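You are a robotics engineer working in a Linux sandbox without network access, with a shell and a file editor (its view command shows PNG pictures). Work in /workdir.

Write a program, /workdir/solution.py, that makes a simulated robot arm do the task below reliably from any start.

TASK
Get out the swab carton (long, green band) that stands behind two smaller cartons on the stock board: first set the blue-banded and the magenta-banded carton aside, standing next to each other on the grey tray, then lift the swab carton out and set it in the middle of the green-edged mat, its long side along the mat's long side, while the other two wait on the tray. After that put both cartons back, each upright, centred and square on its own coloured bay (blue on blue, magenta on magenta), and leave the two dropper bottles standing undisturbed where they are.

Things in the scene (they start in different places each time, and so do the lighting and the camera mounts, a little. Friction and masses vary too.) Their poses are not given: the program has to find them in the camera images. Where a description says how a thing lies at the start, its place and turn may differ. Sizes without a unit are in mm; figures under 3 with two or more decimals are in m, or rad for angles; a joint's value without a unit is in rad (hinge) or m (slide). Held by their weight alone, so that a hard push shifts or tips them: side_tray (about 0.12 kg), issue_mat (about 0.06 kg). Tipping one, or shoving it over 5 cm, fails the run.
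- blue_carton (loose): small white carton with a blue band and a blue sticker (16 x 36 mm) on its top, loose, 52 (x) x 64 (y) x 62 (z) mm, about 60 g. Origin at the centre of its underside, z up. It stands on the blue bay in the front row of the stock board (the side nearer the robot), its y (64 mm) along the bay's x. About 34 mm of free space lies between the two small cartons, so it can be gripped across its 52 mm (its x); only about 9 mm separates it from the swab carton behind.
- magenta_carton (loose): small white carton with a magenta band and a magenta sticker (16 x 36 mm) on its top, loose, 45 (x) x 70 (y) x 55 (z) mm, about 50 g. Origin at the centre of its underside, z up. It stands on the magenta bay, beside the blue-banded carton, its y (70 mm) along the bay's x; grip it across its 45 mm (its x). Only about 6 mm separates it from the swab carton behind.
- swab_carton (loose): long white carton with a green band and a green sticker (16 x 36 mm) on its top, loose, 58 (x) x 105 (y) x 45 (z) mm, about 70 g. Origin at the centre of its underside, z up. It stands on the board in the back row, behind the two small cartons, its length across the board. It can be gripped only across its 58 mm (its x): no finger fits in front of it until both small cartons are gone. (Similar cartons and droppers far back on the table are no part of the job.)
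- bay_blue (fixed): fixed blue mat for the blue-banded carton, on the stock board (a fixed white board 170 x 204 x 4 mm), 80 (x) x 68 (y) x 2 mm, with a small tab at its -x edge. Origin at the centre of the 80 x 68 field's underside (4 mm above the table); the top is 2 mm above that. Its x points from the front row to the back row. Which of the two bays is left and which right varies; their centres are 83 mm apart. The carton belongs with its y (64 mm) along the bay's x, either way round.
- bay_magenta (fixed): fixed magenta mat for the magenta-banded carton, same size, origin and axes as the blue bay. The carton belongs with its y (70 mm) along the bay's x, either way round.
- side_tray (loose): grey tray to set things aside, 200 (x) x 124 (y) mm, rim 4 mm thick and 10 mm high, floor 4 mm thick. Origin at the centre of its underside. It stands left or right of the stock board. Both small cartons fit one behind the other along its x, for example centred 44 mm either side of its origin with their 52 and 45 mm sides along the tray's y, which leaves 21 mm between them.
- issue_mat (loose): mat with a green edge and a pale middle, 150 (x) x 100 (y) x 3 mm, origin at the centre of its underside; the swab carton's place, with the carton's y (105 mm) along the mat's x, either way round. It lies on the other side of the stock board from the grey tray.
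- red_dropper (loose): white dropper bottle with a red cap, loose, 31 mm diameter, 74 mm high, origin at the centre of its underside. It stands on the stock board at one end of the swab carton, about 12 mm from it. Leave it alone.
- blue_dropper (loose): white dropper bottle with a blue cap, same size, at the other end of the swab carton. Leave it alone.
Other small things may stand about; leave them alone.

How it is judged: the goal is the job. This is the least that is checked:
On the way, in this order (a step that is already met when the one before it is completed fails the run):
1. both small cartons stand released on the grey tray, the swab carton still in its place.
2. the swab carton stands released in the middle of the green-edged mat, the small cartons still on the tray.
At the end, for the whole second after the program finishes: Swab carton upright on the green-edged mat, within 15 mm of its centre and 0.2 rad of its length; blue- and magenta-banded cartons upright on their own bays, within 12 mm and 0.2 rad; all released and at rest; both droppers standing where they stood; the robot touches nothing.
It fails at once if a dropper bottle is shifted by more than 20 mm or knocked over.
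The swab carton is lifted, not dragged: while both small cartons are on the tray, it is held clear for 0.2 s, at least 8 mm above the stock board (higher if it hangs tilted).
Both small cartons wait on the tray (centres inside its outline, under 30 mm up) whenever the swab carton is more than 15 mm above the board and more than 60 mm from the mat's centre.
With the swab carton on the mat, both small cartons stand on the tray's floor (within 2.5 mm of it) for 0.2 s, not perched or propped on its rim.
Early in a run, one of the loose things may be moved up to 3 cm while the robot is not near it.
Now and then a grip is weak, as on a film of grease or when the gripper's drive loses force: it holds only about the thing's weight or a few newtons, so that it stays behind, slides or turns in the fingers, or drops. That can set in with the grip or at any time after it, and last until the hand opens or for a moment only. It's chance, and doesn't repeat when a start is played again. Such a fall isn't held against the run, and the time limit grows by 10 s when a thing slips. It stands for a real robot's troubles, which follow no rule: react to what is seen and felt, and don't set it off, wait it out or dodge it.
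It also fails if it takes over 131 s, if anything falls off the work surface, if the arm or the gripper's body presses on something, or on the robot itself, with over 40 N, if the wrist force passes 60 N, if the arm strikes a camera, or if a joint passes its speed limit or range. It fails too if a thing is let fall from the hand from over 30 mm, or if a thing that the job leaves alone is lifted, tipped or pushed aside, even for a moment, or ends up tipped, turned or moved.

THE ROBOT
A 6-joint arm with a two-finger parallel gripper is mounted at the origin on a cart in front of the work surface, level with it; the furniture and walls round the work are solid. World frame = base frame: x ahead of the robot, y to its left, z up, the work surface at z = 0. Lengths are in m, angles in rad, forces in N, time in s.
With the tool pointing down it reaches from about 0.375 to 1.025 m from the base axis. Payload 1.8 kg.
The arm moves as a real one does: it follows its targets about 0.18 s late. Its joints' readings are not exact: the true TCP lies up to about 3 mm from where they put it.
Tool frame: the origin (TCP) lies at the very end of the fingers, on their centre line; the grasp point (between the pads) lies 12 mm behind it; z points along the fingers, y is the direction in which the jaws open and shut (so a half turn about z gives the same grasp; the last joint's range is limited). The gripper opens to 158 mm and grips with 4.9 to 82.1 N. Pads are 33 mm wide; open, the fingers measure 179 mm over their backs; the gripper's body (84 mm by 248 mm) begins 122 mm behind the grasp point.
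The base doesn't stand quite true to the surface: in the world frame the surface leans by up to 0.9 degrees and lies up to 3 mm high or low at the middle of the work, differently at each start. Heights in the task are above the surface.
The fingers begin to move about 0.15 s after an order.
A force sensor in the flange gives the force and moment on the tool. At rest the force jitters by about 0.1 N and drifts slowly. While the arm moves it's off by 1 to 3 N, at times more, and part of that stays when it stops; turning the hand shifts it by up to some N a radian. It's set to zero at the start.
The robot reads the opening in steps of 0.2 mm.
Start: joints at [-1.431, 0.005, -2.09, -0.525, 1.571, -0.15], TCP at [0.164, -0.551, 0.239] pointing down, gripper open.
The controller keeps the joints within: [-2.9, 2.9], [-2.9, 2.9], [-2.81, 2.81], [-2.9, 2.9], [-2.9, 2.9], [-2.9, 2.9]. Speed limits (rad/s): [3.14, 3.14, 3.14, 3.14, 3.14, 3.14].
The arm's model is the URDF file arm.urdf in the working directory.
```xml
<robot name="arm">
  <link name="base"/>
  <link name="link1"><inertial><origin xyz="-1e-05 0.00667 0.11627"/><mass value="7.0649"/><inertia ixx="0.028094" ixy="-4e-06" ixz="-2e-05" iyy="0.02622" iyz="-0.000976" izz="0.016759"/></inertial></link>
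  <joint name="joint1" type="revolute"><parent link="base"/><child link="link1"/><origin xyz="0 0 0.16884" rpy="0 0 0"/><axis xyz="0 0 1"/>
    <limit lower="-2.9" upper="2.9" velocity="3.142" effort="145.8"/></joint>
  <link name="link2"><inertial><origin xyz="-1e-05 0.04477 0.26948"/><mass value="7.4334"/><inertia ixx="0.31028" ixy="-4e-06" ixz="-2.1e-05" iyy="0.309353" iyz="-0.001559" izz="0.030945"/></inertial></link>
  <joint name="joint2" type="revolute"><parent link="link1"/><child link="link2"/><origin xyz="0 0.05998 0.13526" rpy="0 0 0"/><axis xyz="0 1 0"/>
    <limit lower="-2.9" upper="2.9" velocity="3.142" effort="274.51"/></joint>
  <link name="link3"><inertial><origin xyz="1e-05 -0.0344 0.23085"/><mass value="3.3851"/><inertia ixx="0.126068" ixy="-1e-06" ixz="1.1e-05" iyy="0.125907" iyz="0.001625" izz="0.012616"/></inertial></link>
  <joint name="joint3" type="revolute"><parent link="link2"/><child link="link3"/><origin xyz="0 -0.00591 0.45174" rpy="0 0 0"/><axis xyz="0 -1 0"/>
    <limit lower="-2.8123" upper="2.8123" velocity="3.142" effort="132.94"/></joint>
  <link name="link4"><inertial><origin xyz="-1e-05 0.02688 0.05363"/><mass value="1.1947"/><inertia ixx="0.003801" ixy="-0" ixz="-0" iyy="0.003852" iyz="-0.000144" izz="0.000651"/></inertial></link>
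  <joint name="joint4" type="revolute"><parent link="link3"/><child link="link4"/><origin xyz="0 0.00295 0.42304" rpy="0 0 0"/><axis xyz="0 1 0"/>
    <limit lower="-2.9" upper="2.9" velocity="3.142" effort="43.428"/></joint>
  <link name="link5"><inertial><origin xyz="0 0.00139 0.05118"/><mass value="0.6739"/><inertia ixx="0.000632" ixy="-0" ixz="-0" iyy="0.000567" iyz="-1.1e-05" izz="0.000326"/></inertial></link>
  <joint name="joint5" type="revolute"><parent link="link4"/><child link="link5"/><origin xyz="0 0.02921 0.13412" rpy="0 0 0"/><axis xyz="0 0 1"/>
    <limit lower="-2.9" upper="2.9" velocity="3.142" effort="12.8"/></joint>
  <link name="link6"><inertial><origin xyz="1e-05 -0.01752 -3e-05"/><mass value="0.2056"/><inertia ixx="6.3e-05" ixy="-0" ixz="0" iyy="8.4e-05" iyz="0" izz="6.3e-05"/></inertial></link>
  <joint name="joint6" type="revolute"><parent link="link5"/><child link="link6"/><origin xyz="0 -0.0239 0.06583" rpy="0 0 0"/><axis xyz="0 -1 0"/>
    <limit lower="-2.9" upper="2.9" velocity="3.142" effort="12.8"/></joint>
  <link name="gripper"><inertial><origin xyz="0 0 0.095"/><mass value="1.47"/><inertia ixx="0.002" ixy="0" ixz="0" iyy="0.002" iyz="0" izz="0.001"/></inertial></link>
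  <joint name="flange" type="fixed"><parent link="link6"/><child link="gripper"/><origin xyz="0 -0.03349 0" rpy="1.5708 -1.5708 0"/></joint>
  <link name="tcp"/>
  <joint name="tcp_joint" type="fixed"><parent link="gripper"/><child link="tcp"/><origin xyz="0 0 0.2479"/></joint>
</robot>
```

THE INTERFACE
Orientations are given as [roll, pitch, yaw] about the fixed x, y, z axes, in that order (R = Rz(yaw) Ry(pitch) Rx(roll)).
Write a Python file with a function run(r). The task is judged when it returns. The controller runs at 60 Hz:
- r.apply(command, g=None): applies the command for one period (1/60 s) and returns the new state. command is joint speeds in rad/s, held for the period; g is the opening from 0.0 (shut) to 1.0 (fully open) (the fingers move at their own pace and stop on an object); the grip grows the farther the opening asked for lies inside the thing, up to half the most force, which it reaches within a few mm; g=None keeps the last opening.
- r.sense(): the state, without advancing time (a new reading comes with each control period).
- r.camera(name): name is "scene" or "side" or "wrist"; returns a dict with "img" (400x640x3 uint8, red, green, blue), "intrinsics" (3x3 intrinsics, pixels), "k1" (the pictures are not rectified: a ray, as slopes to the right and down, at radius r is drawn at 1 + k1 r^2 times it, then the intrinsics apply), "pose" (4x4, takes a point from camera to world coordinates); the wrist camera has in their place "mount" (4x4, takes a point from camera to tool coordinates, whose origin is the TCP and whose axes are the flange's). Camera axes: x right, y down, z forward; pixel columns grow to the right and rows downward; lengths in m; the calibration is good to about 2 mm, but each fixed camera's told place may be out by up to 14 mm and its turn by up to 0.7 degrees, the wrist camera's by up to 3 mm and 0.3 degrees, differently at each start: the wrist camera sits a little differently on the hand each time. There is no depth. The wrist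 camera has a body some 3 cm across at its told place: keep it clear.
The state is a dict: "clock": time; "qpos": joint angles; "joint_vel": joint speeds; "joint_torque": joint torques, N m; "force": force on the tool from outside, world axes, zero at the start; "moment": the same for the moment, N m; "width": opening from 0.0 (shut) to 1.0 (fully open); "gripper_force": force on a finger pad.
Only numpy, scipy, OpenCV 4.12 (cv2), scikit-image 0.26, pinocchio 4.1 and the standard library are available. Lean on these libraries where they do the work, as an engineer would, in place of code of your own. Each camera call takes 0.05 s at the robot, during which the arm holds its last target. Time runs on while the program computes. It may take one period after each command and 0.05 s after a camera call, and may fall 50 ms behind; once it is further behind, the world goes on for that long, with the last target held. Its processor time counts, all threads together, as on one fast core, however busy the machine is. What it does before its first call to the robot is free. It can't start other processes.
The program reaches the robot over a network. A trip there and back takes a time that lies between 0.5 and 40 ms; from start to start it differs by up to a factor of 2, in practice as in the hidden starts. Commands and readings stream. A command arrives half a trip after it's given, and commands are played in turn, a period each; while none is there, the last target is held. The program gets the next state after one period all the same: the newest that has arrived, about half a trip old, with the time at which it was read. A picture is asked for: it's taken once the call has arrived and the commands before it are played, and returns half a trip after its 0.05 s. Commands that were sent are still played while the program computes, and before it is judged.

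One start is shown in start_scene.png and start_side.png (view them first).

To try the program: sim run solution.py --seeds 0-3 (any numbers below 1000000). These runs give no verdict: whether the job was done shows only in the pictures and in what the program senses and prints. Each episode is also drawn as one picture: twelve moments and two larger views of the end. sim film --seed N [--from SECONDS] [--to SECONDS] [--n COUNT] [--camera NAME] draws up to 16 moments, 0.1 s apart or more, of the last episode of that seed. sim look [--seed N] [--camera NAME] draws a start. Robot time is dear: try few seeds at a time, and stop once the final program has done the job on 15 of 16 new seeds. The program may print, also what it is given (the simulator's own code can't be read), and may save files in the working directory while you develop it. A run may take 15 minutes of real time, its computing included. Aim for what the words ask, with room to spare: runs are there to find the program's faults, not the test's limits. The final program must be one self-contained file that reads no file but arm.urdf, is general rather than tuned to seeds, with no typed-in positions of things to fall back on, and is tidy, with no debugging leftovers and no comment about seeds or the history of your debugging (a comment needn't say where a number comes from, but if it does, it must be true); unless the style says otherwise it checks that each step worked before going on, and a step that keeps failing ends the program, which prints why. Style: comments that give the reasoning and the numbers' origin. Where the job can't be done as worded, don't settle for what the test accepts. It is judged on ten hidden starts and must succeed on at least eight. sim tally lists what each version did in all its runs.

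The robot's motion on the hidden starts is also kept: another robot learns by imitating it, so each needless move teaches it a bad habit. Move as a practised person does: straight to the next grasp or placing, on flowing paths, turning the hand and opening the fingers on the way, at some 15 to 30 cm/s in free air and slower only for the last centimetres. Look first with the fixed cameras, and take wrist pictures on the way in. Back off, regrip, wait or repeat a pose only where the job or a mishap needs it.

View /workdir/start_scene.png

View /workdir/start_side.png

```bash
cd /workdir; ls -la; sim --help; sim run --help; sim look --help; nproc; cat arm.urdf | head -5
```

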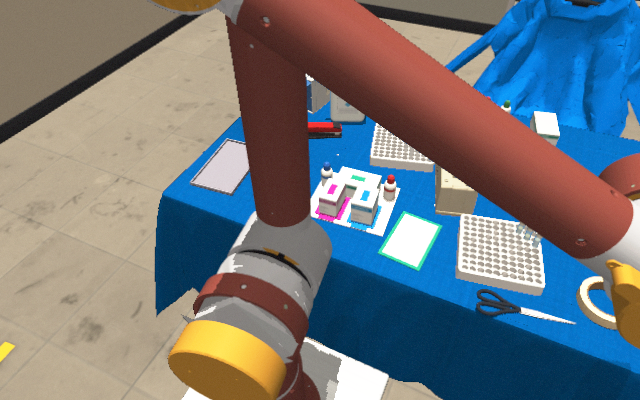

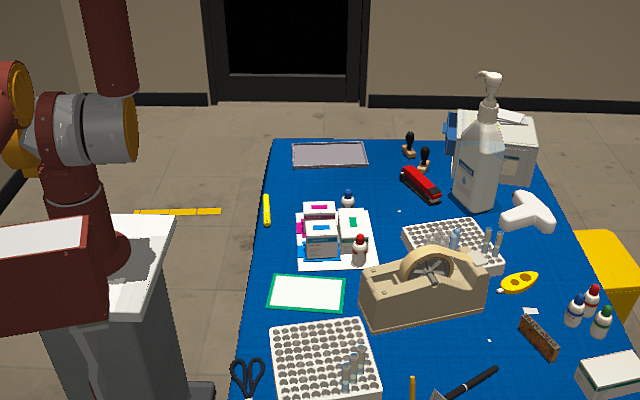

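```text
total 788
drwxr-xr-x  3 agent agent   4096 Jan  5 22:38 .
drwxr-xr-x 23 root  root    4096 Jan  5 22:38 ..
-rw-r--r--  1 agent agent   3046 Jan  1  1970 arm.urdf
drwxr-xr-x  2 agent agent   4096 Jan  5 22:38 pics
-rw-r--r--  1 agent agent 410935 Jan  1  1970 start_scene.png
-rw-r--r--  1 agent agent 374526 Jan  1  1970 start_side.png
usage: sim [-h] {run,look,film,tally} ...

positional arguments:
  {run,look,film,tally}

options:
  -h, --help            show this help message and exit
usage: sim run [-h] [--seeds SEEDS] [--film] program

positional arguments:
  program

options:
  -h, --help     show this help message and exit
  --seeds SEEDS
  --film
usage: sim look [-h] [--seed SEED] [--camera CAMERA]

options:
  -h, --help       show this help message and exit
  --seed SEED
  --camera CAMERA
4
<robot name="arm">
  <link name="base"/>
  <link name="link1"><inertial><origin xyz="-1e-05 0.00667 0.11627"/><mass value="7.0649"/><inertia ixx="0.028094" ixy="-4e-06" ixz="-2e-05" iyy="0.02622" iyz="-0.000976" izz="0.016759"/></inertial></link>
  <joint name="joint1" type="revolute"><parent link="base"/><child link="link1"/><origin xyz="0 0 0.16884" rpy="0 0 0"/><axis xyz="0 0 1"/>
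    <limit lower="-2.9" upper="2.9" velocity="3.142" effort="145.8"/></joint>
```

```bash
cd /workdir; ls pics; for s in 1 2 3 4 5 6; do sim look --seed $s; done; sim look --seed 1 --camera wrist; ls pics; sim tally
```

```text
picture: /workdir/pics/look_1.png
picture: /workdir/pics/look_2.png
picture: /workdir/pics/look_3.png
picture: /workdir/pics/look_4.png
picture: /workdir/pics/look_5.png
picture: /workdir/pics/look_6.png
picture: /workdir/pics/look_7.png
look_1.png
look_2.png
look_3.png
look_4.png
look_5.png
look_6.png
look_7.png
no runs yet
```

```bash
cd /workdir; python3 -c "
import cv2,numpy as np
I=[cv2.imread(f'pics/look_{i}.png') for i in range(1,8)]
print([i.shape for i in I])
cv2.imwrite('m.png',np.vstack([np.hstack(I[i:i+2]) for i in (0,2,4)]))
"
```

View /workdir/m.png

View /workdir/pics/look_7.png

```text
[(400, 640, 3), (400, 640, 3), (400, 640, 3), (400, 640, 3), (400, 640, 3), (400, 640, 3), (400, 640, 3)]
```

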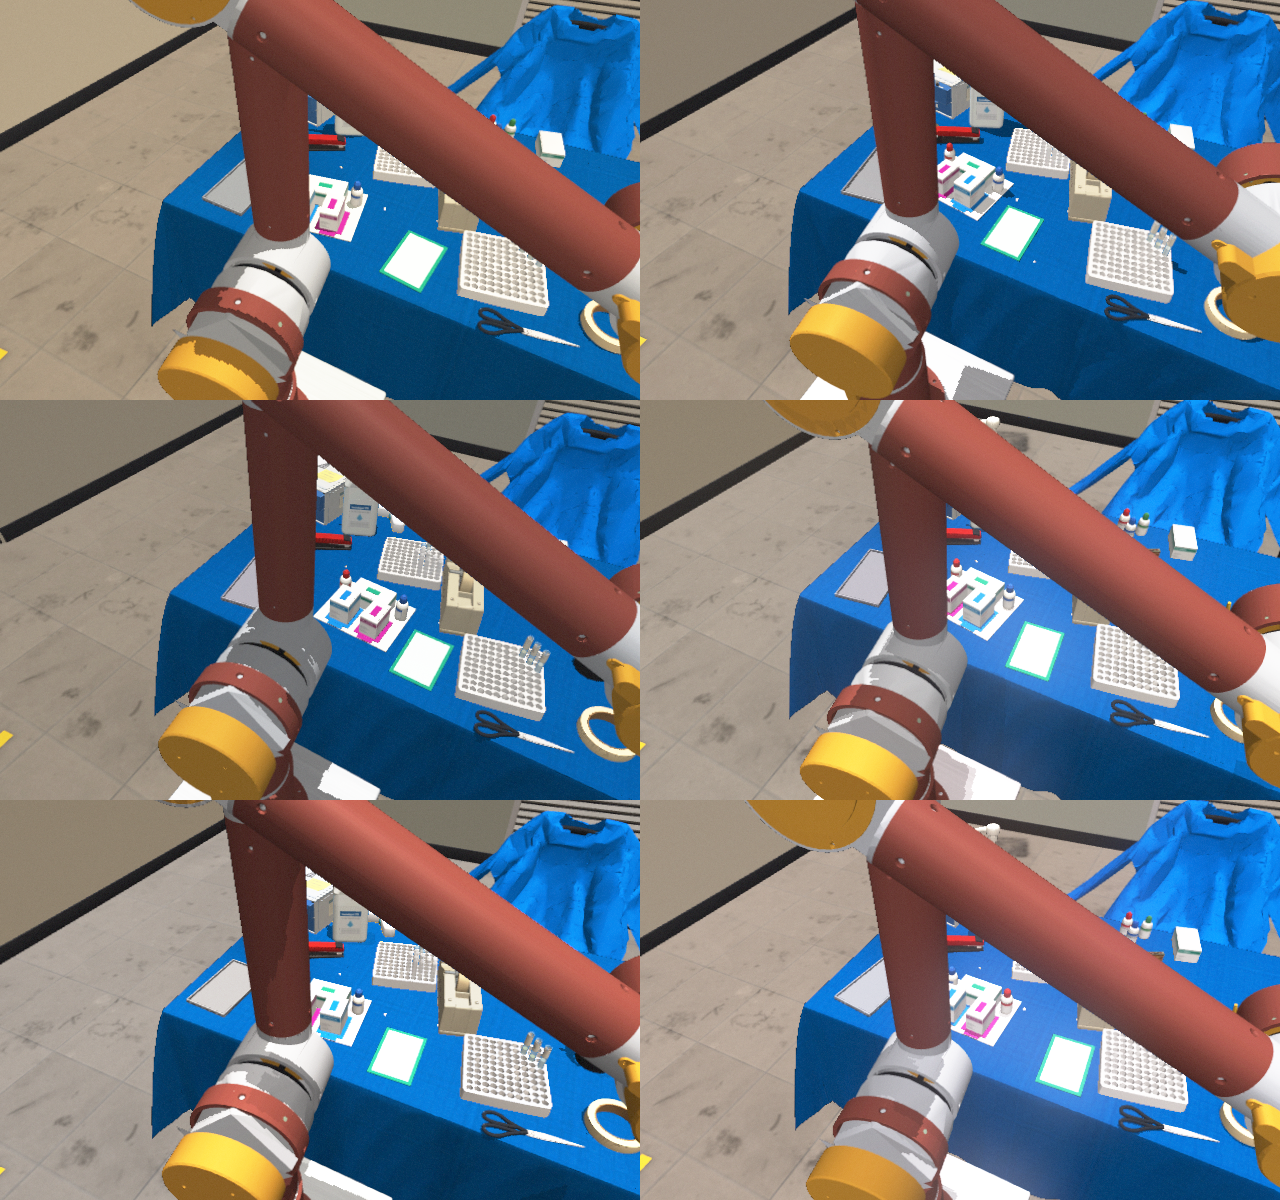

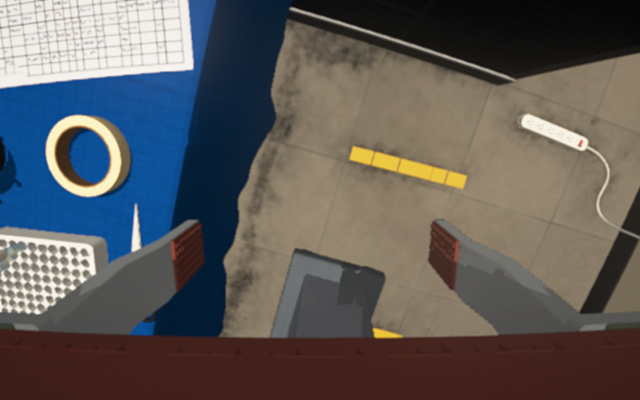

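```bash
cd /workdir; mkdir -p d; cat > p0.py <<'E'
import numpy as np, pickle, pinocchio as pin
np.set_printoptions(precision=4,suppress=True)
def run(r):
    s=r.sense(); print(s)
    for n in ('scene','side','wrist'):
        c=r.camera(n); print(n,{k:v for k,v in c.items() if k!='img'})
    m=pin.buildModelFromUrdf('arm.urdf');d=m.createData()
    pin.framesForwardKinematics(m,d,np.array(s['qpos']));print(d.oMf[m.getFrameId('tcp')])
    for i in range(90):
        s=r.apply(np.zeros(6),0.3)
        if i%5==0:print(s['clock'],s['width'],s['gripper_force'])
E
sim run p0.py --seeds 1; for s in 1 2 3 4 5 6 7 8; do sim look --seed $s --camera side; done; python3 -c "
import cv2,numpy as np
I=[cv2.imread(f'pics/look_{i}.png') for i in range(8,16)]
cv2.imwrite('m.png',np.vstack([np.hstack(I[i:i+2]) for i in (0,2,4,6)]))
"
```

View /workdir/m.png

```text
seed 1: ran (2.95 s)
  peaks (forces smoothed over 0.04 s; joint_speed as a share of its limit): {'wrist_N': 2.56, 'joint_speed': 0.01}
  printed:
    {'clock': 0.0, 'qpos': array([-1.4315,  0.0101, -2.0994, -0.5191,  1.5707, -0.1505]), 'joint_vel': array([-0.0055,  0.0166, -0.0311,  0.0219, -0.0041,  0.0014]), 'joint_torque': array([  0.3286, -24.6458,  24.0063,  -5.3126,   0.0478,   0.0208]), 'force': array([0., 0., 0.]), 'moment': array([0.0076, 0.0051, 0.0029]), 'gripper_force': 0.0, 'width': 1.0003420319229794}
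    scene {'intrinsics': array([[458.9403,   0.    , 319.361 ],
           [  0.    , 458.9403, 185.6749],
           [  0.    ,   0.    ,   1.    ]]), 'k1': 0.046928366154516635, 'pose': array([[ 0.4606, -0.5988,  0.6552, -0.2183],
           [-0.8875, -0.3012,  0.3487, -0.2297],
           [-0.0114, -0.7421, -0.6701,  0.8234],
           [ 0.    ,  0.    ,  0.    ,  1.    ]])}
    side {'intrinsics': array([[579.0782,   0.    , 329.1192],
           [  0.    , 579.0782, 200.6021],
           [  0.    ,   0.    ,   1.    ]]), 'k1': -0.10621660108617213, 'pose': array([[ 0.9994, -0.0342,  0.0044,  0.5196],
           [-0.0239, -0.5949,  0.8035, -0.9133],
           [-0.0249, -0.8031, -0.5953,  0.8036],
           [ 0.    ,  0.    ,  0.    ,  1.    ]])}
    wrist {'intrinsics': array([[342.8576,   0.    , 322.4623],
           [  0.    , 342.8576, 205.7179],
           [  0.    ,   0.    ,   1.    ]]), 'k1': -0.07043240454463938, 'mount': array([[ 0.0005, -0.976 , -0.218 ,  0.0751],
           [ 1.    ,  0.0007, -0.001 ,  0.0035],
           [ 0.0011, -0.218 ,  0.976 , -0.2277],
           [ 0.    ,  0.    ,  0.    ,  1.    ]])}
      R =
        0.28568   -0.958321 -0.00278264
      -0.958129   -0.285679   0.0193883
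     -0.0193751  -0.0028727   -0.999808
      p =  0.163329 -0.544213  0.229629
    
    0.1667 1.0003420319229794 0.0
    0.25 1.0003420319229794 0.0
    0.3333 0.9784836584747911 0.0
    0.4167 0.8537623511527743 0.0
    0.5 0.7007537370154547 0.0
    0.5833 0.5438877628578668 0.0
    0.6667 0.3857360020268559 0.0
    0.75 0.315017734988599 0.0
    0.8333 0.3021598682543704 0.0
    0.9167 0.3008740815809476 0.0
    1.0 0.2995882949075247 0.0
    1.0833 0.2995882949075247 0.0
    1.1667 0.2995882949075247 0.0
    1.25 0.2995882949075247 0.0
    1.3333 0.2995882949075247 0.0
    1.4167 0.2995882949075247 0.0
    1.5 0.2995882949075247 0.0
    1.5833 0.2995882949075247 0.0
seed 1 drawn, picture: /workdir/pics/film_1_1.png
1 run
picture: /workdir/pics/look_8.png
picture: /workdir/pics/look_9.png
picture: /workdir/pics/look_10.png
picture: /workdir/pics/look_11.png
picture: /workdir/pics/look_12.png
picture: /workdir/pics/look_13.png
picture: /workdir/pics/look_14.png
picture: /workdir/pics/look_15.png
```

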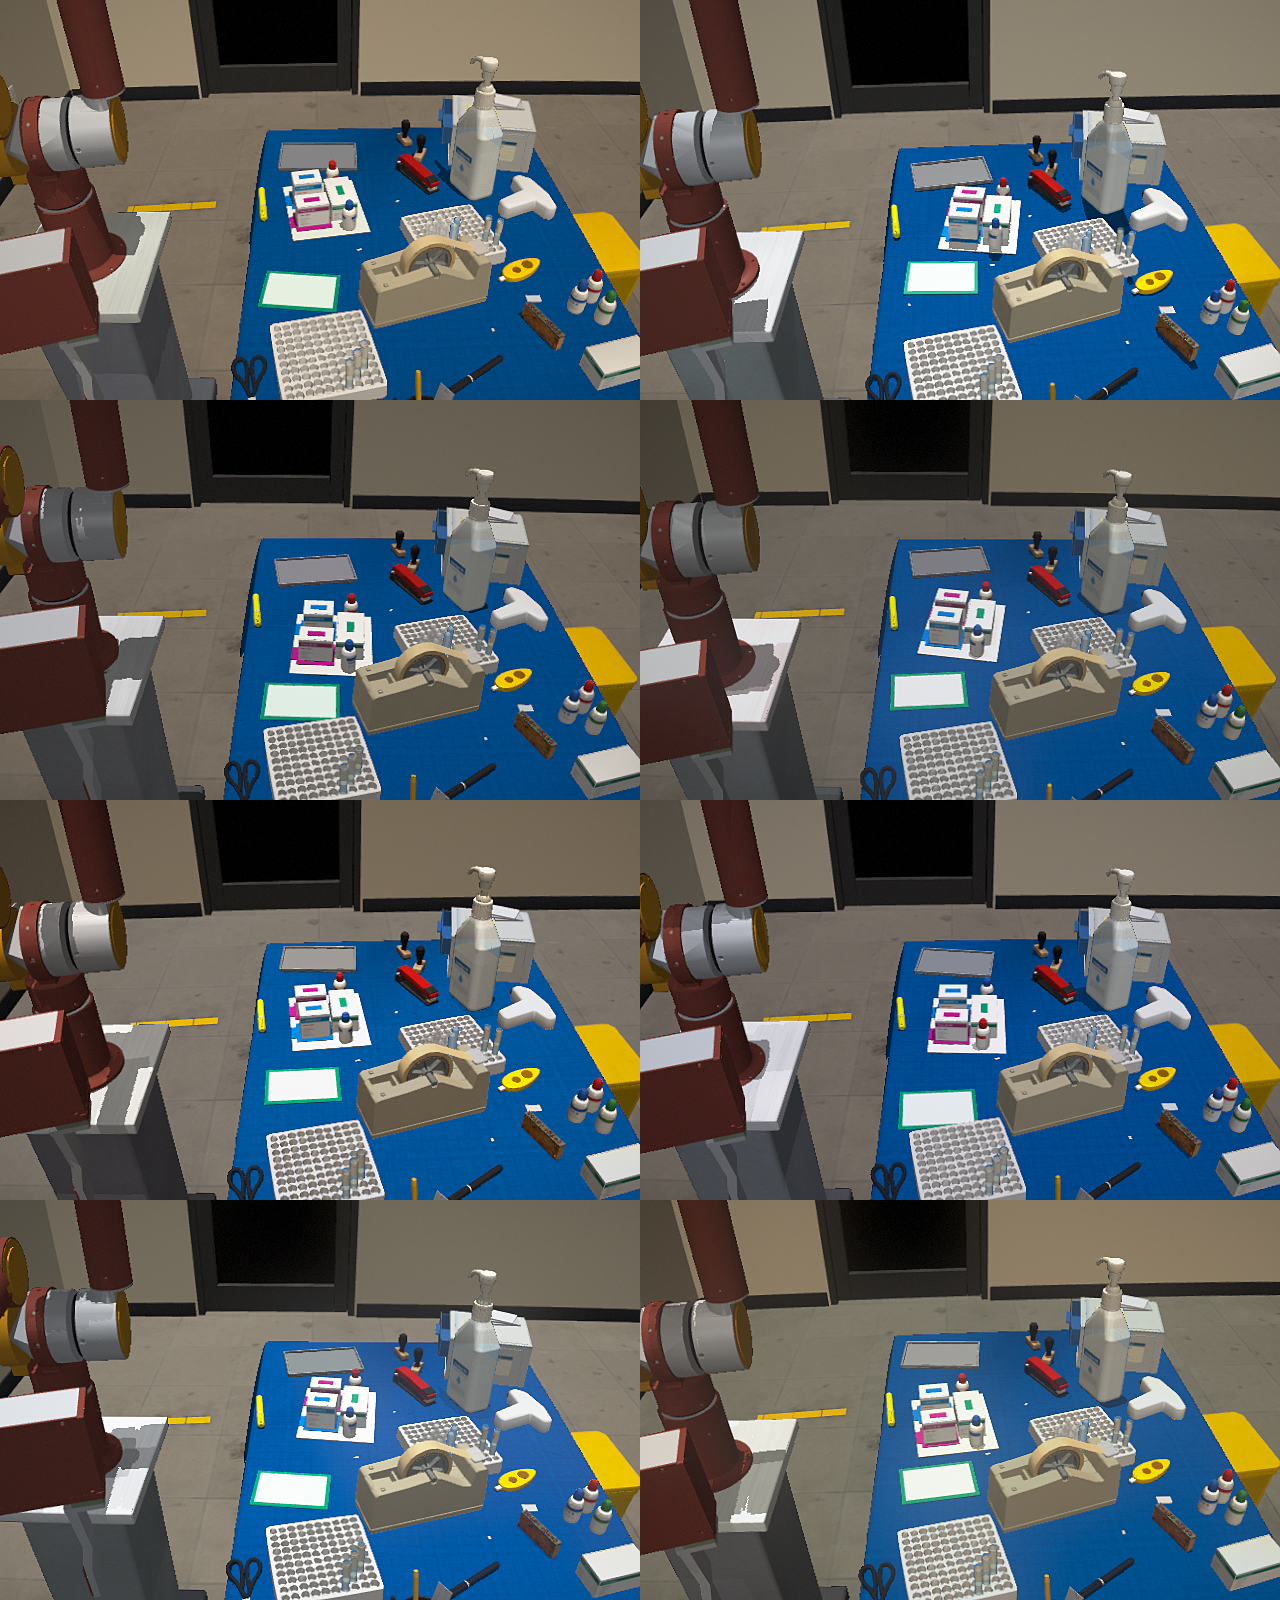

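```bash
cd /workdir; cat > p1.py <<'E'
import numpy as np, pickle, pinocchio as pin, time
m=pin.buildModelFromUrdf('arm.urdf');d=m.createData();F=m.getFrameId('tcp')
def fk(q):
    pin.framesForwardKinematics(m,d,q);return d.oMf[F].homogeneous.copy()
def ik(p,q):
    R=pin.rpy.rpyToMatrix(np.pi,0,p[3]);q=q.copy()
    for i in range(8):
        T=fk(q);e=np.r_[p[:3]-T[:3,3],pin.log3(R@T[:3,:3].T)]
        q+=np.linalg.solve(pin.computeFrameJacobian(m,d,q,F,pin.LOCAL_WORLD_ALIGNED),e)
    return q
def run(r):
    log=[];pics=[]
    s=r.sense();q=np.array(s['qpos']);T=fk(q);p=np.r_[T[:3,3],np.arctan2(T[1,0],T[0,0])]
    print(q)
    def pic(n):
        a=r.sense();c=r.camera(n);b=r.sense();c.update(name=n,a=a,b=b);pics.append(c)
    def go(t,dur,g=None,shots=()):
        nonlocal q,p
        t=np.array(t);p0=p.copy();n=int(dur*60)
        for i in range(1,n+1):
            u=i/n;u=u**3*(10-15*u+6*u*u);p=p0+(t-p0)*u
            v=np.clip((ik(p,q)-q)*60,-2,2);q=q+v/60;s=r.apply(v,g);log.append((q.copy(),s))
            if i in shots:pic('wrist')
    pic('side');pic('scene')
    go([.46,-.2,.22,0],2.2);go(p,.7);pic('wrist')
    go([.48,.08,.16,0],1.8,.48,(40,60,80));go(p,.7);pic('wrist');pic('side');pic('scene')
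    go([.48,.08,.11,0],.8);go(p,.7);pic('wrist')
    go([.48,.33,.11,0],1.6,None,(40,));go(p,.7);pic('wrist');pic('side');pic('scene')
    go([.53,.08,.12,1.57],2,.55);go(p,.7);pic('wrist');pic('side');pic('scene')
    pickle.dump((log,pics),open('d/p1_%d.pkl'%(pics[0]['intrinsics'][0,0]*100),'wb'))
E
sim run p1.py --seeds 1-2; ls d; python3 -c "
import cv2,numpy as np,pickle,glob
for k,f in enumerate(sorted(glob.glob('d/p1*'))):
  l,p=pickle.load(open(f,'rb'))
  I=[p[i]['img'][...,::-1] for i in (2,6,9,11,14,15,7,8)]
  cv2.imwrite(f'm{k}.png',np.vstack([np.hstack(I[i:i+2]) for i in (0,2,4,6)]))
  print([(c['a']['clock'],c['b']['clock']) for c in p])
"
```

View /workdir/m0.png

```text
seed 1: ran (14.07 s)
  peaks (forces smoothed over 0.04 s; joint_speed as a share of its limit): {'wrist_N': 3.19, 'joint_speed': 0.6}
  printed:
    [-1.43154453  0.01010145 -2.09942894 -0.51914653  1.57072813 -0.15049479]
seed 2: ran (14.07 s)
  peaks (forces smoothed over 0.04 s; joint_speed as a share of its limit): {'wrist_N': 2.35, 'joint_speed': 0.6}
  printed:
    [-1.43131173  0.01045763 -2.09054087 -0.5184049   1.57092467 -0.1504809 ]
seed 1 drawn, picture: /workdir/pics/film_3_1.png
seed 2 drawn, picture: /workdir/pics/film_3_2.png
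2 run
p1_57907.pkl
[(0.0, 0.05), (0.05, 0.1), (3.0, 3.05), (3.7167, 3.775), (4.1083, 4.1583), (4.4917, 4.5417), (5.7083, 5.7583), (5.7583, 5.8083), (5.8083, 5.8583), (7.3583, 7.4083), (8.075, 8.125), (9.7583, 9.8167), (9.8167, 9.8667), (9.8667, 9.9167), (12.6167, 12.6667), (12.6667, 12.7167), (12.7167, 12.7667)]
```

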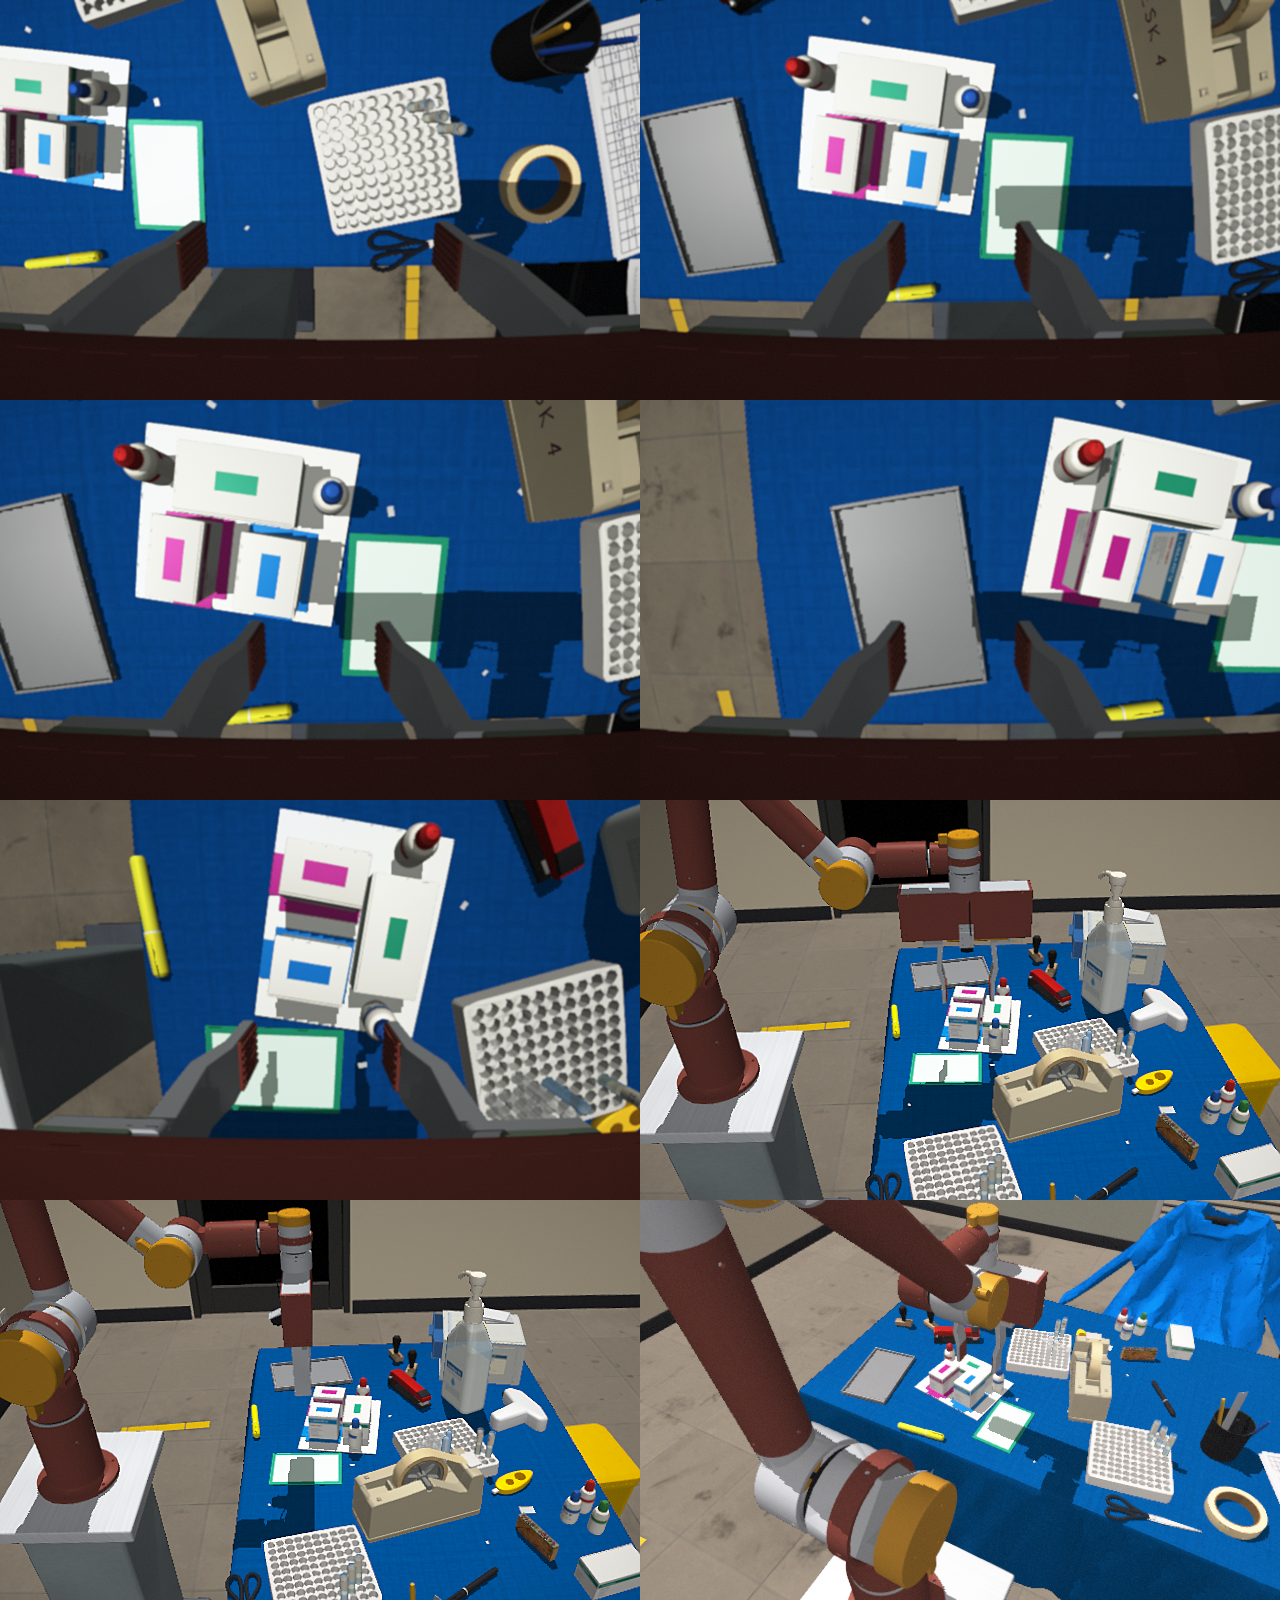

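```bash
cd /workdir; cat > a1.py <<'E'
import pickle,numpy as np,cv2
from p1 import fk
np.set_printoptions(precision=4,suppress=True,linewidth=170)
l,p=pickle.load(open('d/p1_57907.pkl','rb'))
for q,s in l[::12]:
    A=fk(q);B=fk(s['qpos']);print('%.2f'%s['clock'],A[:3,3],(B-A)[:3,3]*1e3,(s['qpos']-q)*1e3,s['force'].round(1))
def bp(c,T,uv,z):
    n=cv2.undistortPoints(np.array(uv,float).reshape(-1,1,2),c['intrinsics'],np.array([c['k1'],0,0,0])).reshape(-1,2)
    d=np.c_[n,np.ones(len(n))]@T[:3,:3].T
    return T[:3,3]+d*((z-T[2,3])/d[:,2:])
for i,c in enumerate(p):
  hsv=cv2.cvtColor(c['img'],cv2.COLOR_RGB2HSV)
  for n,h0,h1,z in(('b',95,115,.068),('m',145,170,.061),('g',65,88,.049)):
    m=cv2.inRange(hsv,(h0,70,60),(h1,255,255));N,L,S,C=cv2.connectedComponentsWithStats(m)
    for k in range(1,N):
      if not 20<S[k,4]<3000:continue
      v,u=np.nonzero(L==k);o=[]
      for w in 'ab':
        T=c['pose'] if 'pose' in c else fk(c[w]['qpos'])@c['mount']
        P=bp(c,T,np.c_[u,v],z)[:,:2];e,V=np.linalg.eigh(np.cov(P.T));o.append(P.mean(0))
      sz=np.sqrt(12*e)
      if abs(sz-[.016,.036]).max()<.007:print(i,c['name'],n,*o,sz,round(np.arctan(V[1,1]/V[0,1]),3),np.median(hsv[v,u],0))
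E
python3 a1.py
```

```text
0.12 [ 0.1641 -0.5485  0.2343] [-0.0297 -0.0232  0.0028] [-0.1198  4.9527 11.4436 18.3191  0.1151 -0.0823] [-0.2 -0.  -0.1]
0.32 [ 0.1666 -0.5457  0.2341] [-2.1332 -5.9507  3.1574] [-5.1831  5.9775 12.9943  3.9594 -0.0559  5.4628] [-0.6 -0.1 -0.3]
0.52 [ 0.1789 -0.5311  0.2335] [-11.7101 -15.1718   4.0244] [-24.855   15.6779  21.7531  -2.4801  -0.1753  23.1259] [-0.8 -1.4 -0.8]
0.72 [ 0.205  -0.5004  0.2323] [-21.9135 -28.021    5.2406] [-49.7374  30.9507  37.3028  -4.7949  -0.3743  44.3064] [-0.1 -0.7  1. ]
0.92 [ 0.2437 -0.4548  0.2304] [-31.3323 -40.2399   6.0259] [-79.3309  40.7763  45.6071  -7.1636  -0.3452  59.3154] [-0.4 -2.1  0.1]
1.12 [ 0.2911 -0.3989  0.2281] [-37.8106 -49.5704   7.0225] [-108.8604   36.35     40.6284  -10.2521   -0.2061   62.0385] [ 0.3 -0.2  0.9]
1.32 [ 0.3413 -0.3399  0.2257] [-39.2848 -53.2074   7.8848] [-127.2415   16.1386   23.9933  -10.0354    0.0411   54.796 ] [-1.2 -2.2 -1.1]
1.52 [ 0.3876 -0.2853  0.2235] [-36.1514 -49.1377   7.5568] [-124.8073   -9.4762    4.2274   -3.2433    0.2754   44.5717] [ 1.9  2.  -1.9]
1.72 [ 0.4245 -0.2419  0.2217] [-28.8034 -38.7862   8.5847] [-100.6892  -30.8782  -10.3157    1.8648    0.6027   34.6144] [ 0.7  0.5 -1.1]
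1.92 [ 0.4482 -0.214   0.2206] [-20.8856 -23.1837   4.8322] [-64.472  -33.4234 -19.7879   1.2951   0.5344  23.4688] [-1.7  1.3  1.5]
2.12 [ 0.4585 -0.2018  0.2201] [-9.5038 -9.8986  4.6832] [-27.9816 -24.5514 -14.0643  -2.537    0.6637  11.2211] [-0.5  3.1 -1.1]
2.32 [ 0.46 -0.2   0.22] [-0.5789 -2.7751  4.3309] [ -5.5634 -10.8389  -3.9126  -5.7648   0.3865   2.3983] [-0.4  2.1 -0. ]
2.52 [ 0.46 -0.2   0.22] [ 1.4698 -1.6177  3.8329] [-1.1862 -6.0594 -0.8332 -6.44    0.154   0.2022] [-0.8  1.6 -0.3]
2.72 [ 0.46 -0.2   0.22] [ 1.8465 -1.6401  3.8421] [-0.7818 -5.1777 -0.0817 -6.5595  0.1156 -0.0254] [-0.8  1.6 -0.4]
2.92 [ 0.46 -0.2   0.22] [ 2.0145 -1.5519  3.8956] [-0.4583 -5.0046  0.1578 -6.5831  0.1338 -0.0329] [-0.5  1.8 -0.1]
3.17 [ 0.46   -0.1993  0.2199] [ 2.0385 -2.1485  4.0467] [-1.4447 -4.597   0.9104 -6.2468  0.1392 -1.2705] [-0.5  1.8 -0.3]
3.37 [ 0.4608 -0.1885  0.2175] [  2.3785 -11.3328   6.6185] [-16.6184   0.5175  11.5862  -1.9445  -0.1567 -18.7432] [-0.9  1.   0.1]
3.57 [ 0.4629 -0.159   0.2112] [  1.7827 -26.7109   8.9094] [-45.1783   8.6481  25.8755   6.2861  -0.3881 -44.9848] [-0.7  1.7  0. ]
3.83 [ 0.4663 -0.112   0.2011] [  1.2178 -28.1295   9.456 ] [-53.4323   0.6925  21.4779  10.0796   1.7777 -55.7286] [-0.2  4.6  0.3]
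4.03 [ 0.4703 -0.0551  0.189 ] [  0.4341 -47.3264  14.0557] [-93.7846  -9.8546  25.8569  22.8882  -1.026  -93.4542] [ 0.7  0.2 -0.8]
4.28 [0.4743 0.0008 0.177 ] [  1.1262 -40.8182  15.097 ] [-83.2639 -29.2218  11.388   22.9949  -2.0033 -84.1543] [-0.6 -0.2  0.5]
4.47 [0.4775 0.0453 0.1674] [  2.0006 -37.4643  15.0462] [-78.1776 -37.9572   3.3075  22.6849  -0.1467 -79.3164] [-2.2  3.5  1.1]
4.72 [0.4794 0.0715 0.1618] [  2.832  -19.7694  11.1041] [-41.0877 -28.7203  -1.4169   9.2102   0.0136 -43.0272] [0.6 2.1 1.2]
4.92 [0.48   0.0797 0.1601] [ 1.2367 -7.4464  5.1427] [-15.423  -14.3005  -3.4206  -0.22    -0.1067 -16.6544] [-1.1  1.8 -0.5]
5.12 [0.48 0.08 0.16] [ 0.8206 -1.1867  2.4532] [-2.2081 -6.2752 -3.3072 -5.6283 -0.3826 -2.3772] [-0.5  1.4 -0.5]
5.33 [0.48 0.08 0.16] [ 2.4504 -0.56    3.5483] [-0.7898 -5.3011 -0.6896 -6.7206 -0.4847 -0.2431] [-0.5  1.7  0. ]
5.53 [0.48 0.08 0.16] [ 2.7438 -0.4597  3.7359] [-0.5624 -5.0663 -0.0945 -6.6968 -0.5017 -0.0421] [-1.2  1.7 -0. ]
5.88 [0.48 0.08 0.16] [ 2.85   -0.2977  3.808 ] [-0.2373 -4.9427  0.1748 -6.6646 -0.4794 -0.0012] [-0.9  1.8  0.2]
6.08 [0.48   0.08   0.1537] [ 3.312  -0.2472  9.9386] [ -0.1172 -17.8903   7.8366  13.0635  -0.4837  -0.017 ] [-1.5  1.7  0.6]
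6.28 [0.48  0.08  0.133] [ 7.3167 -0.2707 24.1245] [ -0.0667 -45.4993  24.9274  49.9435  -0.4689   0.0112] [-0.   0.2  1.3]
6.47 [0.48   0.08   0.1141] [ 4.9458 -0.2881 20.182 ] [ -0.1578 -44.0877  18.992   49.3212  -0.4831  -0.0133] [0.1 2.6 0.8]
6.67 [0.48 0.08 0.11] [ 4.0214 -0.3007  7.9013] [ -0.2115 -14.1787   6.6457   9.7022  -0.479    0.0113] [-0.8  1.7 -1.1]
6.88 [0.48 0.08 0.11] [ 4.0073 -0.2601  4.8032] [-0.1404 -5.9049  2.0877 -5.0151 -0.4593  0.0046] [-0.2  1.7  0.6]
7.08 [0.48 0.08 0.11] [ 3.6107 -0.247   4.3788] [-0.0974 -5.5469  0.8779 -6.5011 -0.5015  0.0033] [-0.1  2.   0.2]
7.28 [0.48 0.08 0.11] [ 3.3056 -0.2637  4.0501] [-0.1344 -5.2388  0.4228 -6.6404 -0.5107 -0.0175] [-0.4  1.7  0.8]
7.53 [0.48   0.0809 0.11  ] [ 3.1598 -1.1092  3.8562] [-1.9387 -5.2768 -0.0469 -6.6495 -0.4556 -1.7886] [-0.3  2.   0.6]
7.72 [0.48   0.0941 0.11  ] [  2.5638 -11.5544   3.3982] [-23.6945  -9.1449  -5.435   -7.2574  -0.4987 -22.5815] [-0.5  0.5 -0.8]
7.92 [0.48   0.1287 0.11  ] [  0.0028 -28.672    1.4335] [-58.5424 -17.9591 -20.0602  -8.9742  -0.5667 -57.1443] [-1.7  0.3 -0.1]
8.18 [0.48   0.1808 0.11  ] [  2.6939 -31.0686   3.3244] [-63.426  -24.8306 -26.5669 -14.8182   2.3427 -64.3907] [-0.5  3.5  0.3]
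8.38 [0.48   0.2387 0.11  ] [  3.9464 -45.8479   4.1539] [-87.4605 -40.6266 -47.5825 -23.9248   0.7767 -86.824 ] [-1.1  1.1 -0.4]
8.57 [0.48   0.2885 0.11  ] [  3.7833 -40.533    3.9851] [-72.9888 -41.0504 -51.2544 -26.5564   1.3159 -73.3854] [ 0.1  0.7 -1.8]
8.78 [0.48   0.3195 0.11  ] [  3.1291 -24.6545   3.7179] [-43.0491 -28.9423 -37.6558 -24.5876   1.6102 -44.6135] [-0.7  1.4 -0.4]
8.97 [0.48   0.3297 0.11  ] [ 2.3303 -7.4983  3.5025] [-14.3739 -13.016  -14.7742 -14.6499   1.6071 -15.8391] [-0.3  2.  -0.1]
9.18 [0.48 0.33 0.11] [2.5792 0.3409 4.0253] [-2.0956 -5.8476 -2.39   -8.7883  1.2714 -2.1979] [-0.4  1.7 -0.5]
9.38 [0.48 0.33 0.11] [2.8927 0.9461 4.2937] [-0.9788 -5.2716 -0.4642 -7.2724  0.489  -0.1771] [-0.5  1.3 -0.2]
9.57 [0.48 0.33 0.11] [2.9567 1.0606 4.3423] [-0.6593 -5.1246  0.0144 -6.8172  0.1284  0.0194] [-0.6  1.2 -0.3]
9.93 [0.48 0.33 0.11] [2.8568 1.2263 4.2838] [-0.2114 -4.9433  0.1932 -6.6299 -0.0899  0.0014] [-0.7  1.2 -0.2]
10.13 [0.4805 0.3273 0.1101] [2.326  3.9174 4.185 ] [ 4.4042 -2.8144  2.798  -6.1691 -0.1009 21.4561] [-0.7  1.3 -0.1]
10.33 [0.4832 0.3139 0.1106] [ 0.265  16.4205  3.6524] [25.3519  7.5205 15.1744 -4.1594  0.6292 88.5855] [-0.6  2.5 -0.4]
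10.53 [0.4887 0.2864 0.1117] [-2.4742 28.0176  1.9007] [ 47.1625  17.6821  25.0683  -0.8457   0.195  181.1015] [-0.7  3.7 -1.1]
10.73 [0.4966 0.247  0.1133] [-4.9383 37.7612  0.9761] [ 67.0599  22.0981  29.0135   1.5814   0.1978 264.239 ] [-1.4  3.  -0.3]
10.93 [0.5058 0.2011 0.1152] [-6.0302 43.0802  0.5595] [ 79.4308  20.6631  25.9342   1.5559   0.1049 313.0485] [-1.9  2.6  1. ]
11.13 [0.5148 0.1558 0.117 ] [-5.2749 42.6036  0.8399] [ 80.132   14.6125  18.1092  -1.0082  -0.0676 313.7687] [-3.   3.5 -0.3]
11.33 [0.5224 0.1181 0.1185] [-2.8617 36.2686  1.755 ] [ 68.5455   7.4598  10.1596  -4.7696  -0.2312 265.6248] [-4.7  1.4 -1.5]
11.53 [0.5274 0.0929 0.1195] [ 0.4868 25.5216  2.9421] [ 48.1778   2.577    5.7451  -7.9754  -0.3606 181.5694] [-2.3  1.8 -0.4]
11.73 [0.5297 0.0817 0.1199] [ 2.9592 13.5861  3.4806] [25.7627  0.5593  4.4045 -8.4328 -0.3958 87.3642] [-2.6  2.8  0.3]
11.93 [0.53 0.08 0.12] [3.842  5.3347 3.2991] [10.1152  0.0445  4.0402 -7.0367 -0.0475 20.2361] [-2.7  2.1  0.5]
12.13 [0.53 0.08 0.12] [4.1283 1.8186 4.3214] [ 3.5439 -3.0087  2.8826 -6.752  -0.075   2.6863] [-2.7  2.2 -0.9]
12.33 [0.53 0.08 0.12] [3.4379 0.3642 4.2373] [ 0.7909 -4.536   0.9952 -6.7402 -0.0541  0.3833] [-2.6  2.  -0.3]
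12.53 [0.53 0.08 0.12] [ 3.2559 -0.139   4.1977] [-0.176  -4.9289  0.4826 -6.7125 -0.0228  0.0777] [-2.9  1.9 -0.4]
0 side b [0.9892 0.3551] [0.9892 0.3551] [0.0137 0.0387] -0.234 [101. 125.  87.]
0 side b [0.5334 0.134 ] [0.5334 0.134 ] [0.0168 0.0338] -0.221 [102. 255. 234.]
0 side b [0.5987 0.0791] [0.5987 0.0791] [0.0153 0.0357] 1.485 [108. 204. 113.]
0 side b [ 0.4104 -0.3421] [ 0.4104 -0.3421] [0.0127 0.0339] 1.555 [104. 255. 154.]
0 side b [ 0.3845 -0.3451] [ 0.3845 -0.3451] [0.0115 0.0346] -1.24 [104. 255. 154.]
0 side m [0.5481 0.2169] [0.5481 0.2169] [0.0165 0.0339] -0.072 [159. 213. 213.]
0 side g [0.6094 0.1631] [0.6094 0.1631] [0.0147 0.0357] 1.403 [ 82. 218. 180.]
1 scene b [0.5164 0.1312] [0.5164 0.1312] [0.015  0.0351] -0.149 [101. 216. 249.]
1 scene b [ 0.3232 -0.278 ] [ 0.3232 -0.278 ] [0.013 0.034] 1.538 [104. 238. 154.]
1 scene b [ 0.3979 -0.4453] [ 0.3979 -0.4453] [0.0111 0.0412] 0.421 [104. 238. 161.]
1 scene b [ 0.2982 -0.2817] [ 0.2982 -0.2817] [0.0132 0.0343] -1.284 [104.  236.5 139.5]
1 scene m [0.5319 0.2122] [0.5319 0.2122] [0.0151 0.0354] -0.158 [158. 191. 240.]
1 scene g [0.5922 0.1587] [0.5922 0.1587] [0.0144 0.036 ] 1.417 [ 81. 188. 209.]
2 wrist b [0.5208 0.1184] [0.5208 0.1184] [0.0153 0.0349] -0.213 [101. 186. 238.]
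2 wrist b [ 0.4112 -0.2802] [ 0.4112 -0.2802] [0.0123 0.0315] 1.553 [106. 238. 132.]
2 wrist b [ 0.3888 -0.3226] [ 0.3888 -0.3225] [0.0181 0.0355] -1.249 [106. 238. 129.]
2 wrist b [ 0.3872 -0.2844] [ 0.3872 -0.2843] [0.0111 0.0301] -1.297 [106. 237. 126.]
2 wrist g [0.5957 0.1459] [0.5957 0.1459] [0.0147 0.0351] 1.421 [ 80. 160. 195.]
3 wrist b [0.5212 0.1192] [0.5223 0.1292] [0.0154 0.0352] -0.194 [101. 180. 239.]
3 wrist m [0.5349 0.1995] [0.5358 0.2091] [0.0154 0.0346] -0.194 [159. 173. 212.]
3 wrist m [0.4947 0.1623] [0.496  0.1721] [0.0093 0.0291] 1.368 [159. 166. 210.]
3 wrist g [0.596  0.1468] [0.5967 0.1568] [0.0146 0.0352] 1.429 [ 80. 154. 199.]
4 wrist b [0.5217 0.1202] [0.5236 0.1331] [0.0152 0.035 ] -0.165 [101. 172. 241.]
4 wrist m [0.5351 0.2004] [0.5369 0.2129] [0.015  0.0345] -0.163 [159. 161. 224.]
4 wrist m [0.4963 0.167 ] [0.4983 0.1797] [0.0108 0.0299] -1.569 [159. 161. 216.]
4 wrist g [0.5965 0.1479] [0.5981 0.1609] [0.0149 0.0344] 1.411 [ 81. 146. 207.]
5 wrist b [0.5221 0.1208] [0.523  0.1312] [0.0152 0.0349] -0.168 [102. 186. 237.]
5 wrist b [ 0.4171 -0.2414] [ 0.4189 -0.2283] [0.0116 0.0294] -1.567 [106. 239. 121.]
5 wrist m [0.5355 0.2008] [0.5363 0.2108] [0.0151 0.0349] -0.186 [158. 149. 234.]
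5 wrist g [0.5969 0.1482] [0.5973 0.1586] [0.0149 0.0344] 1.415 [ 81. 149. 206.]
6 wrist b [0.5223 0.1204] [0.5224 0.1204] [0.0155 0.0352] -0.169 [103. 208. 227.]
6 wrist b [ 0.4192 -0.228 ] [ 0.4193 -0.2279] [0.0114 0.0292] -1.55 [106. 239. 121.]
6 wrist m [0.5358 0.2004] [0.5358 0.2005] [0.0153 0.0349] -0.177 [158. 157. 231.]
6 wrist g [0.5972 0.148 ] [0.5972 0.148 ] [0.015  0.0348] 1.423 [ 80.  164.5 191. ]
7 side b [0.9891 0.3549] [0.9891 0.3549] [0.0133 0.0392] -0.236 [101. 126.  87.]
7 side b [0.5334 0.134 ] [0.5334 0.134 ] [0.0168 0.0338] -0.221 [102. 255. 235.]
7 side b [0.5988 0.0791] [0.5988 0.0791] [0.0156 0.0354] 1.479 [108. 202. 113.]
7 side b [ 0.4104 -0.342 ] [ 0.4104 -0.342 ] [0.0128 0.0338] 1.559 [104.  255.  154.5]
7 side b [ 0.3845 -0.3451] [ 0.3845 -0.3451] [0.0115 0.0346] -1.24 [104. 255. 155.]
7 side m [0.5481 0.2169] [0.5481 0.2169] [0.0165 0.0339] -0.072 [159. 213. 214.]
7 side g [0.6096 0.1629] [0.6096 0.1629] [0.0149 0.0356] 1.414 [ 82. 219. 181.]
8 scene b [0.5164 0.1312] [0.5164 0.1312] [0.015  0.0351] -0.149 [102. 219. 244.]
8 scene b [ 0.3231 -0.2782] [ 0.3231 -0.2782] [0.013  0.0344] 1.544 [104. 236. 143.]
8 scene b [ 0.2982 -0.2817] [ 0.2982 -0.2817] [0.0132 0.0335] -1.283 [104.  236.5 135. ]
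8 scene m [0.5316 0.2124] [0.5316 0.2124] [0.0154 0.0357] -0.182 [159. 194. 231.]
8 scene g [0.592  0.1584] [0.592  0.1584] [0.0144 0.0367] 1.397 [ 81.  188.5 197. ]
9 wrist b [0.5223 0.1205] [0.5223 0.1205] [0.0156 0.0353] -0.168 [103. 208. 227.]
9 wrist m [0.5357 0.2005] [0.5357 0.2005] [0.0154 0.035 ] -0.179 [158. 154. 232.]
9 wrist g [0.5971 0.148 ] [0.5971 0.148 ] [0.0151 0.035 ] 1.421 [ 80. 162. 192.]
10 wrist b [0.5225 0.1217] [0.5227 0.1329] [0.0153 0.0354] -0.171 [104. 219. 209.]
10 wrist m [0.5359 0.2016] [0.5361 0.2128] [0.0153 0.0353] -0.178 [159. 170. 217.]
10 wrist g [0.5974 0.1491] [0.5976 0.1603] [0.0151 0.0348] 1.419 [ 80. 177. 170.]
11 wrist b [0.5235 0.122 ] [0.5235 0.1221] [0.0153 0.0351] -0.169 [104. 226. 202.]
11 wrist m [0.5369 0.2014] [0.5369 0.2015] [0.0153 0.0352] -0.178 [160. 207. 181.]
11 wrist g [0.5985 0.1491] [0.5985 0.1492] [0.0151 0.0347] 1.415 [ 80. 197. 147.]
12 side b [0.9892 0.3551] [0.9892 0.3551] [0.0137 0.0387] -0.234 [101.  128.   86.5]
12 side b [0.5334 0.134 ] [0.5334 0.134 ] [0.0168 0.0338] -0.221 [102. 255. 233.]
12 side b [0.5988 0.0794] [0.5988 0.0794] [0.0157 0.0348] 1.477 [108. 203. 112.]
12 side b [ 0.4103 -0.3421] [ 0.4103 -0.3421] [0.0128 0.0336] 1.565 [104.  255.  153.5]
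12 side b [ 0.3845 -0.3451] [ 0.3845 -0.3451] [0.0115 0.0346] -1.24 [104. 255. 153.]
12 side m [0.5481 0.2169] [0.5481 0.2169] [0.0165 0.0339] -0.072 [159. 213. 213.]
12 side g [0.6094 0.1631] [0.6094 0.1631] [0.0147 0.0357] 1.403 [ 82.  220.5 179.5]
13 scene b [0.5167 0.1311] [0.5167 0.1311] [0.0151 0.0357] -0.168 [103. 220. 239.]
13 scene b [ 0.3231 -0.2779] [ 0.3231 -0.2779] [0.0131 0.0331] 1.553 [104. 238. 148.]
13 scene b [ 0.2982 -0.2817] [ 0.2982 -0.2817] [0.0132 0.0335] -1.283 [104.  237.  126.5]
13 scene m [0.5319 0.2122] [0.5319 0.2122] [0.0156 0.0363] -0.208 [159. 195. 225.]
13 scene g [0.5918 0.1582] [0.5918 0.1582] [0.0153 0.0358] 1.396 [ 81. 184. 188.]
14 wrist b [0.5256 0.12  ] [0.5256 0.12  ] [0.0154 0.0355] -0.173 [104. 223. 197.]
14 wrist b [0.7594 0.0097] [0.7595 0.0097] [0.0099 0.0362] -0.607 [103.  89. 112.]
14 wrist m [0.539  0.1999] [0.539  0.1999] [0.0155 0.0352] -0.175 [159. 179. 199.]
14 wrist g [0.6007 0.1475] [0.6007 0.1475] [0.0151 0.0349] 1.42 [ 80. 191. 148.]
14 wrist g [0.4387 0.0614] [0.4387 0.0614] [0.0174 0.0343] 0.568 [ 79. 198. 138.]
15 side b [0.9891 0.3549] [0.9891 0.3549] [0.0133 0.0392] -0.236 [101. 125.  86.]
15 side b [0.5334 0.134 ] [0.5334 0.134 ] [0.0168 0.0338] -0.221 [102. 255. 235.]
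15 side b [0.5988 0.0791] [0.5988 0.0791] [0.0156 0.0354] 1.479 [108.  204.  113.5]
15 side b [ 0.4103 -0.3422] [ 0.4103 -0.3422] [0.0129 0.0336] 1.561 [104. 255. 155.]
15 side b [ 0.3846 -0.3453] [ 0.3846 -0.3453] [0.0116 0.034 ] -1.24 [104. 255. 155.]
15 side m [0.5481 0.2169] [0.5481 0.2169] [0.0165 0.0339] -0.072 [159. 215. 214.]
15 side g [0.6094 0.1631] [0.6094 0.1631] [0.0147 0.0357] 1.403 [ 82.  218.5 181. ]
16 scene b [0.5161 0.1312] [0.5161 0.1312] [0.0151 0.0345] -0.161 [103. 220. 238.]
16 scene b [ 0.3231 -0.278 ] [ 0.3231 -0.278 ] [0.0129 0.0335] 1.548 [104. 237. 147.]
16 scene b [ 0.2981 -0.2818] [ 0.2981 -0.2818] [0.013  0.0336] -1.279 [104. 237. 126.]
16 scene m [0.5319 0.2122] [0.5319 0.2122] [0.0156 0.0363] -0.208 [159. 194. 224.]
```

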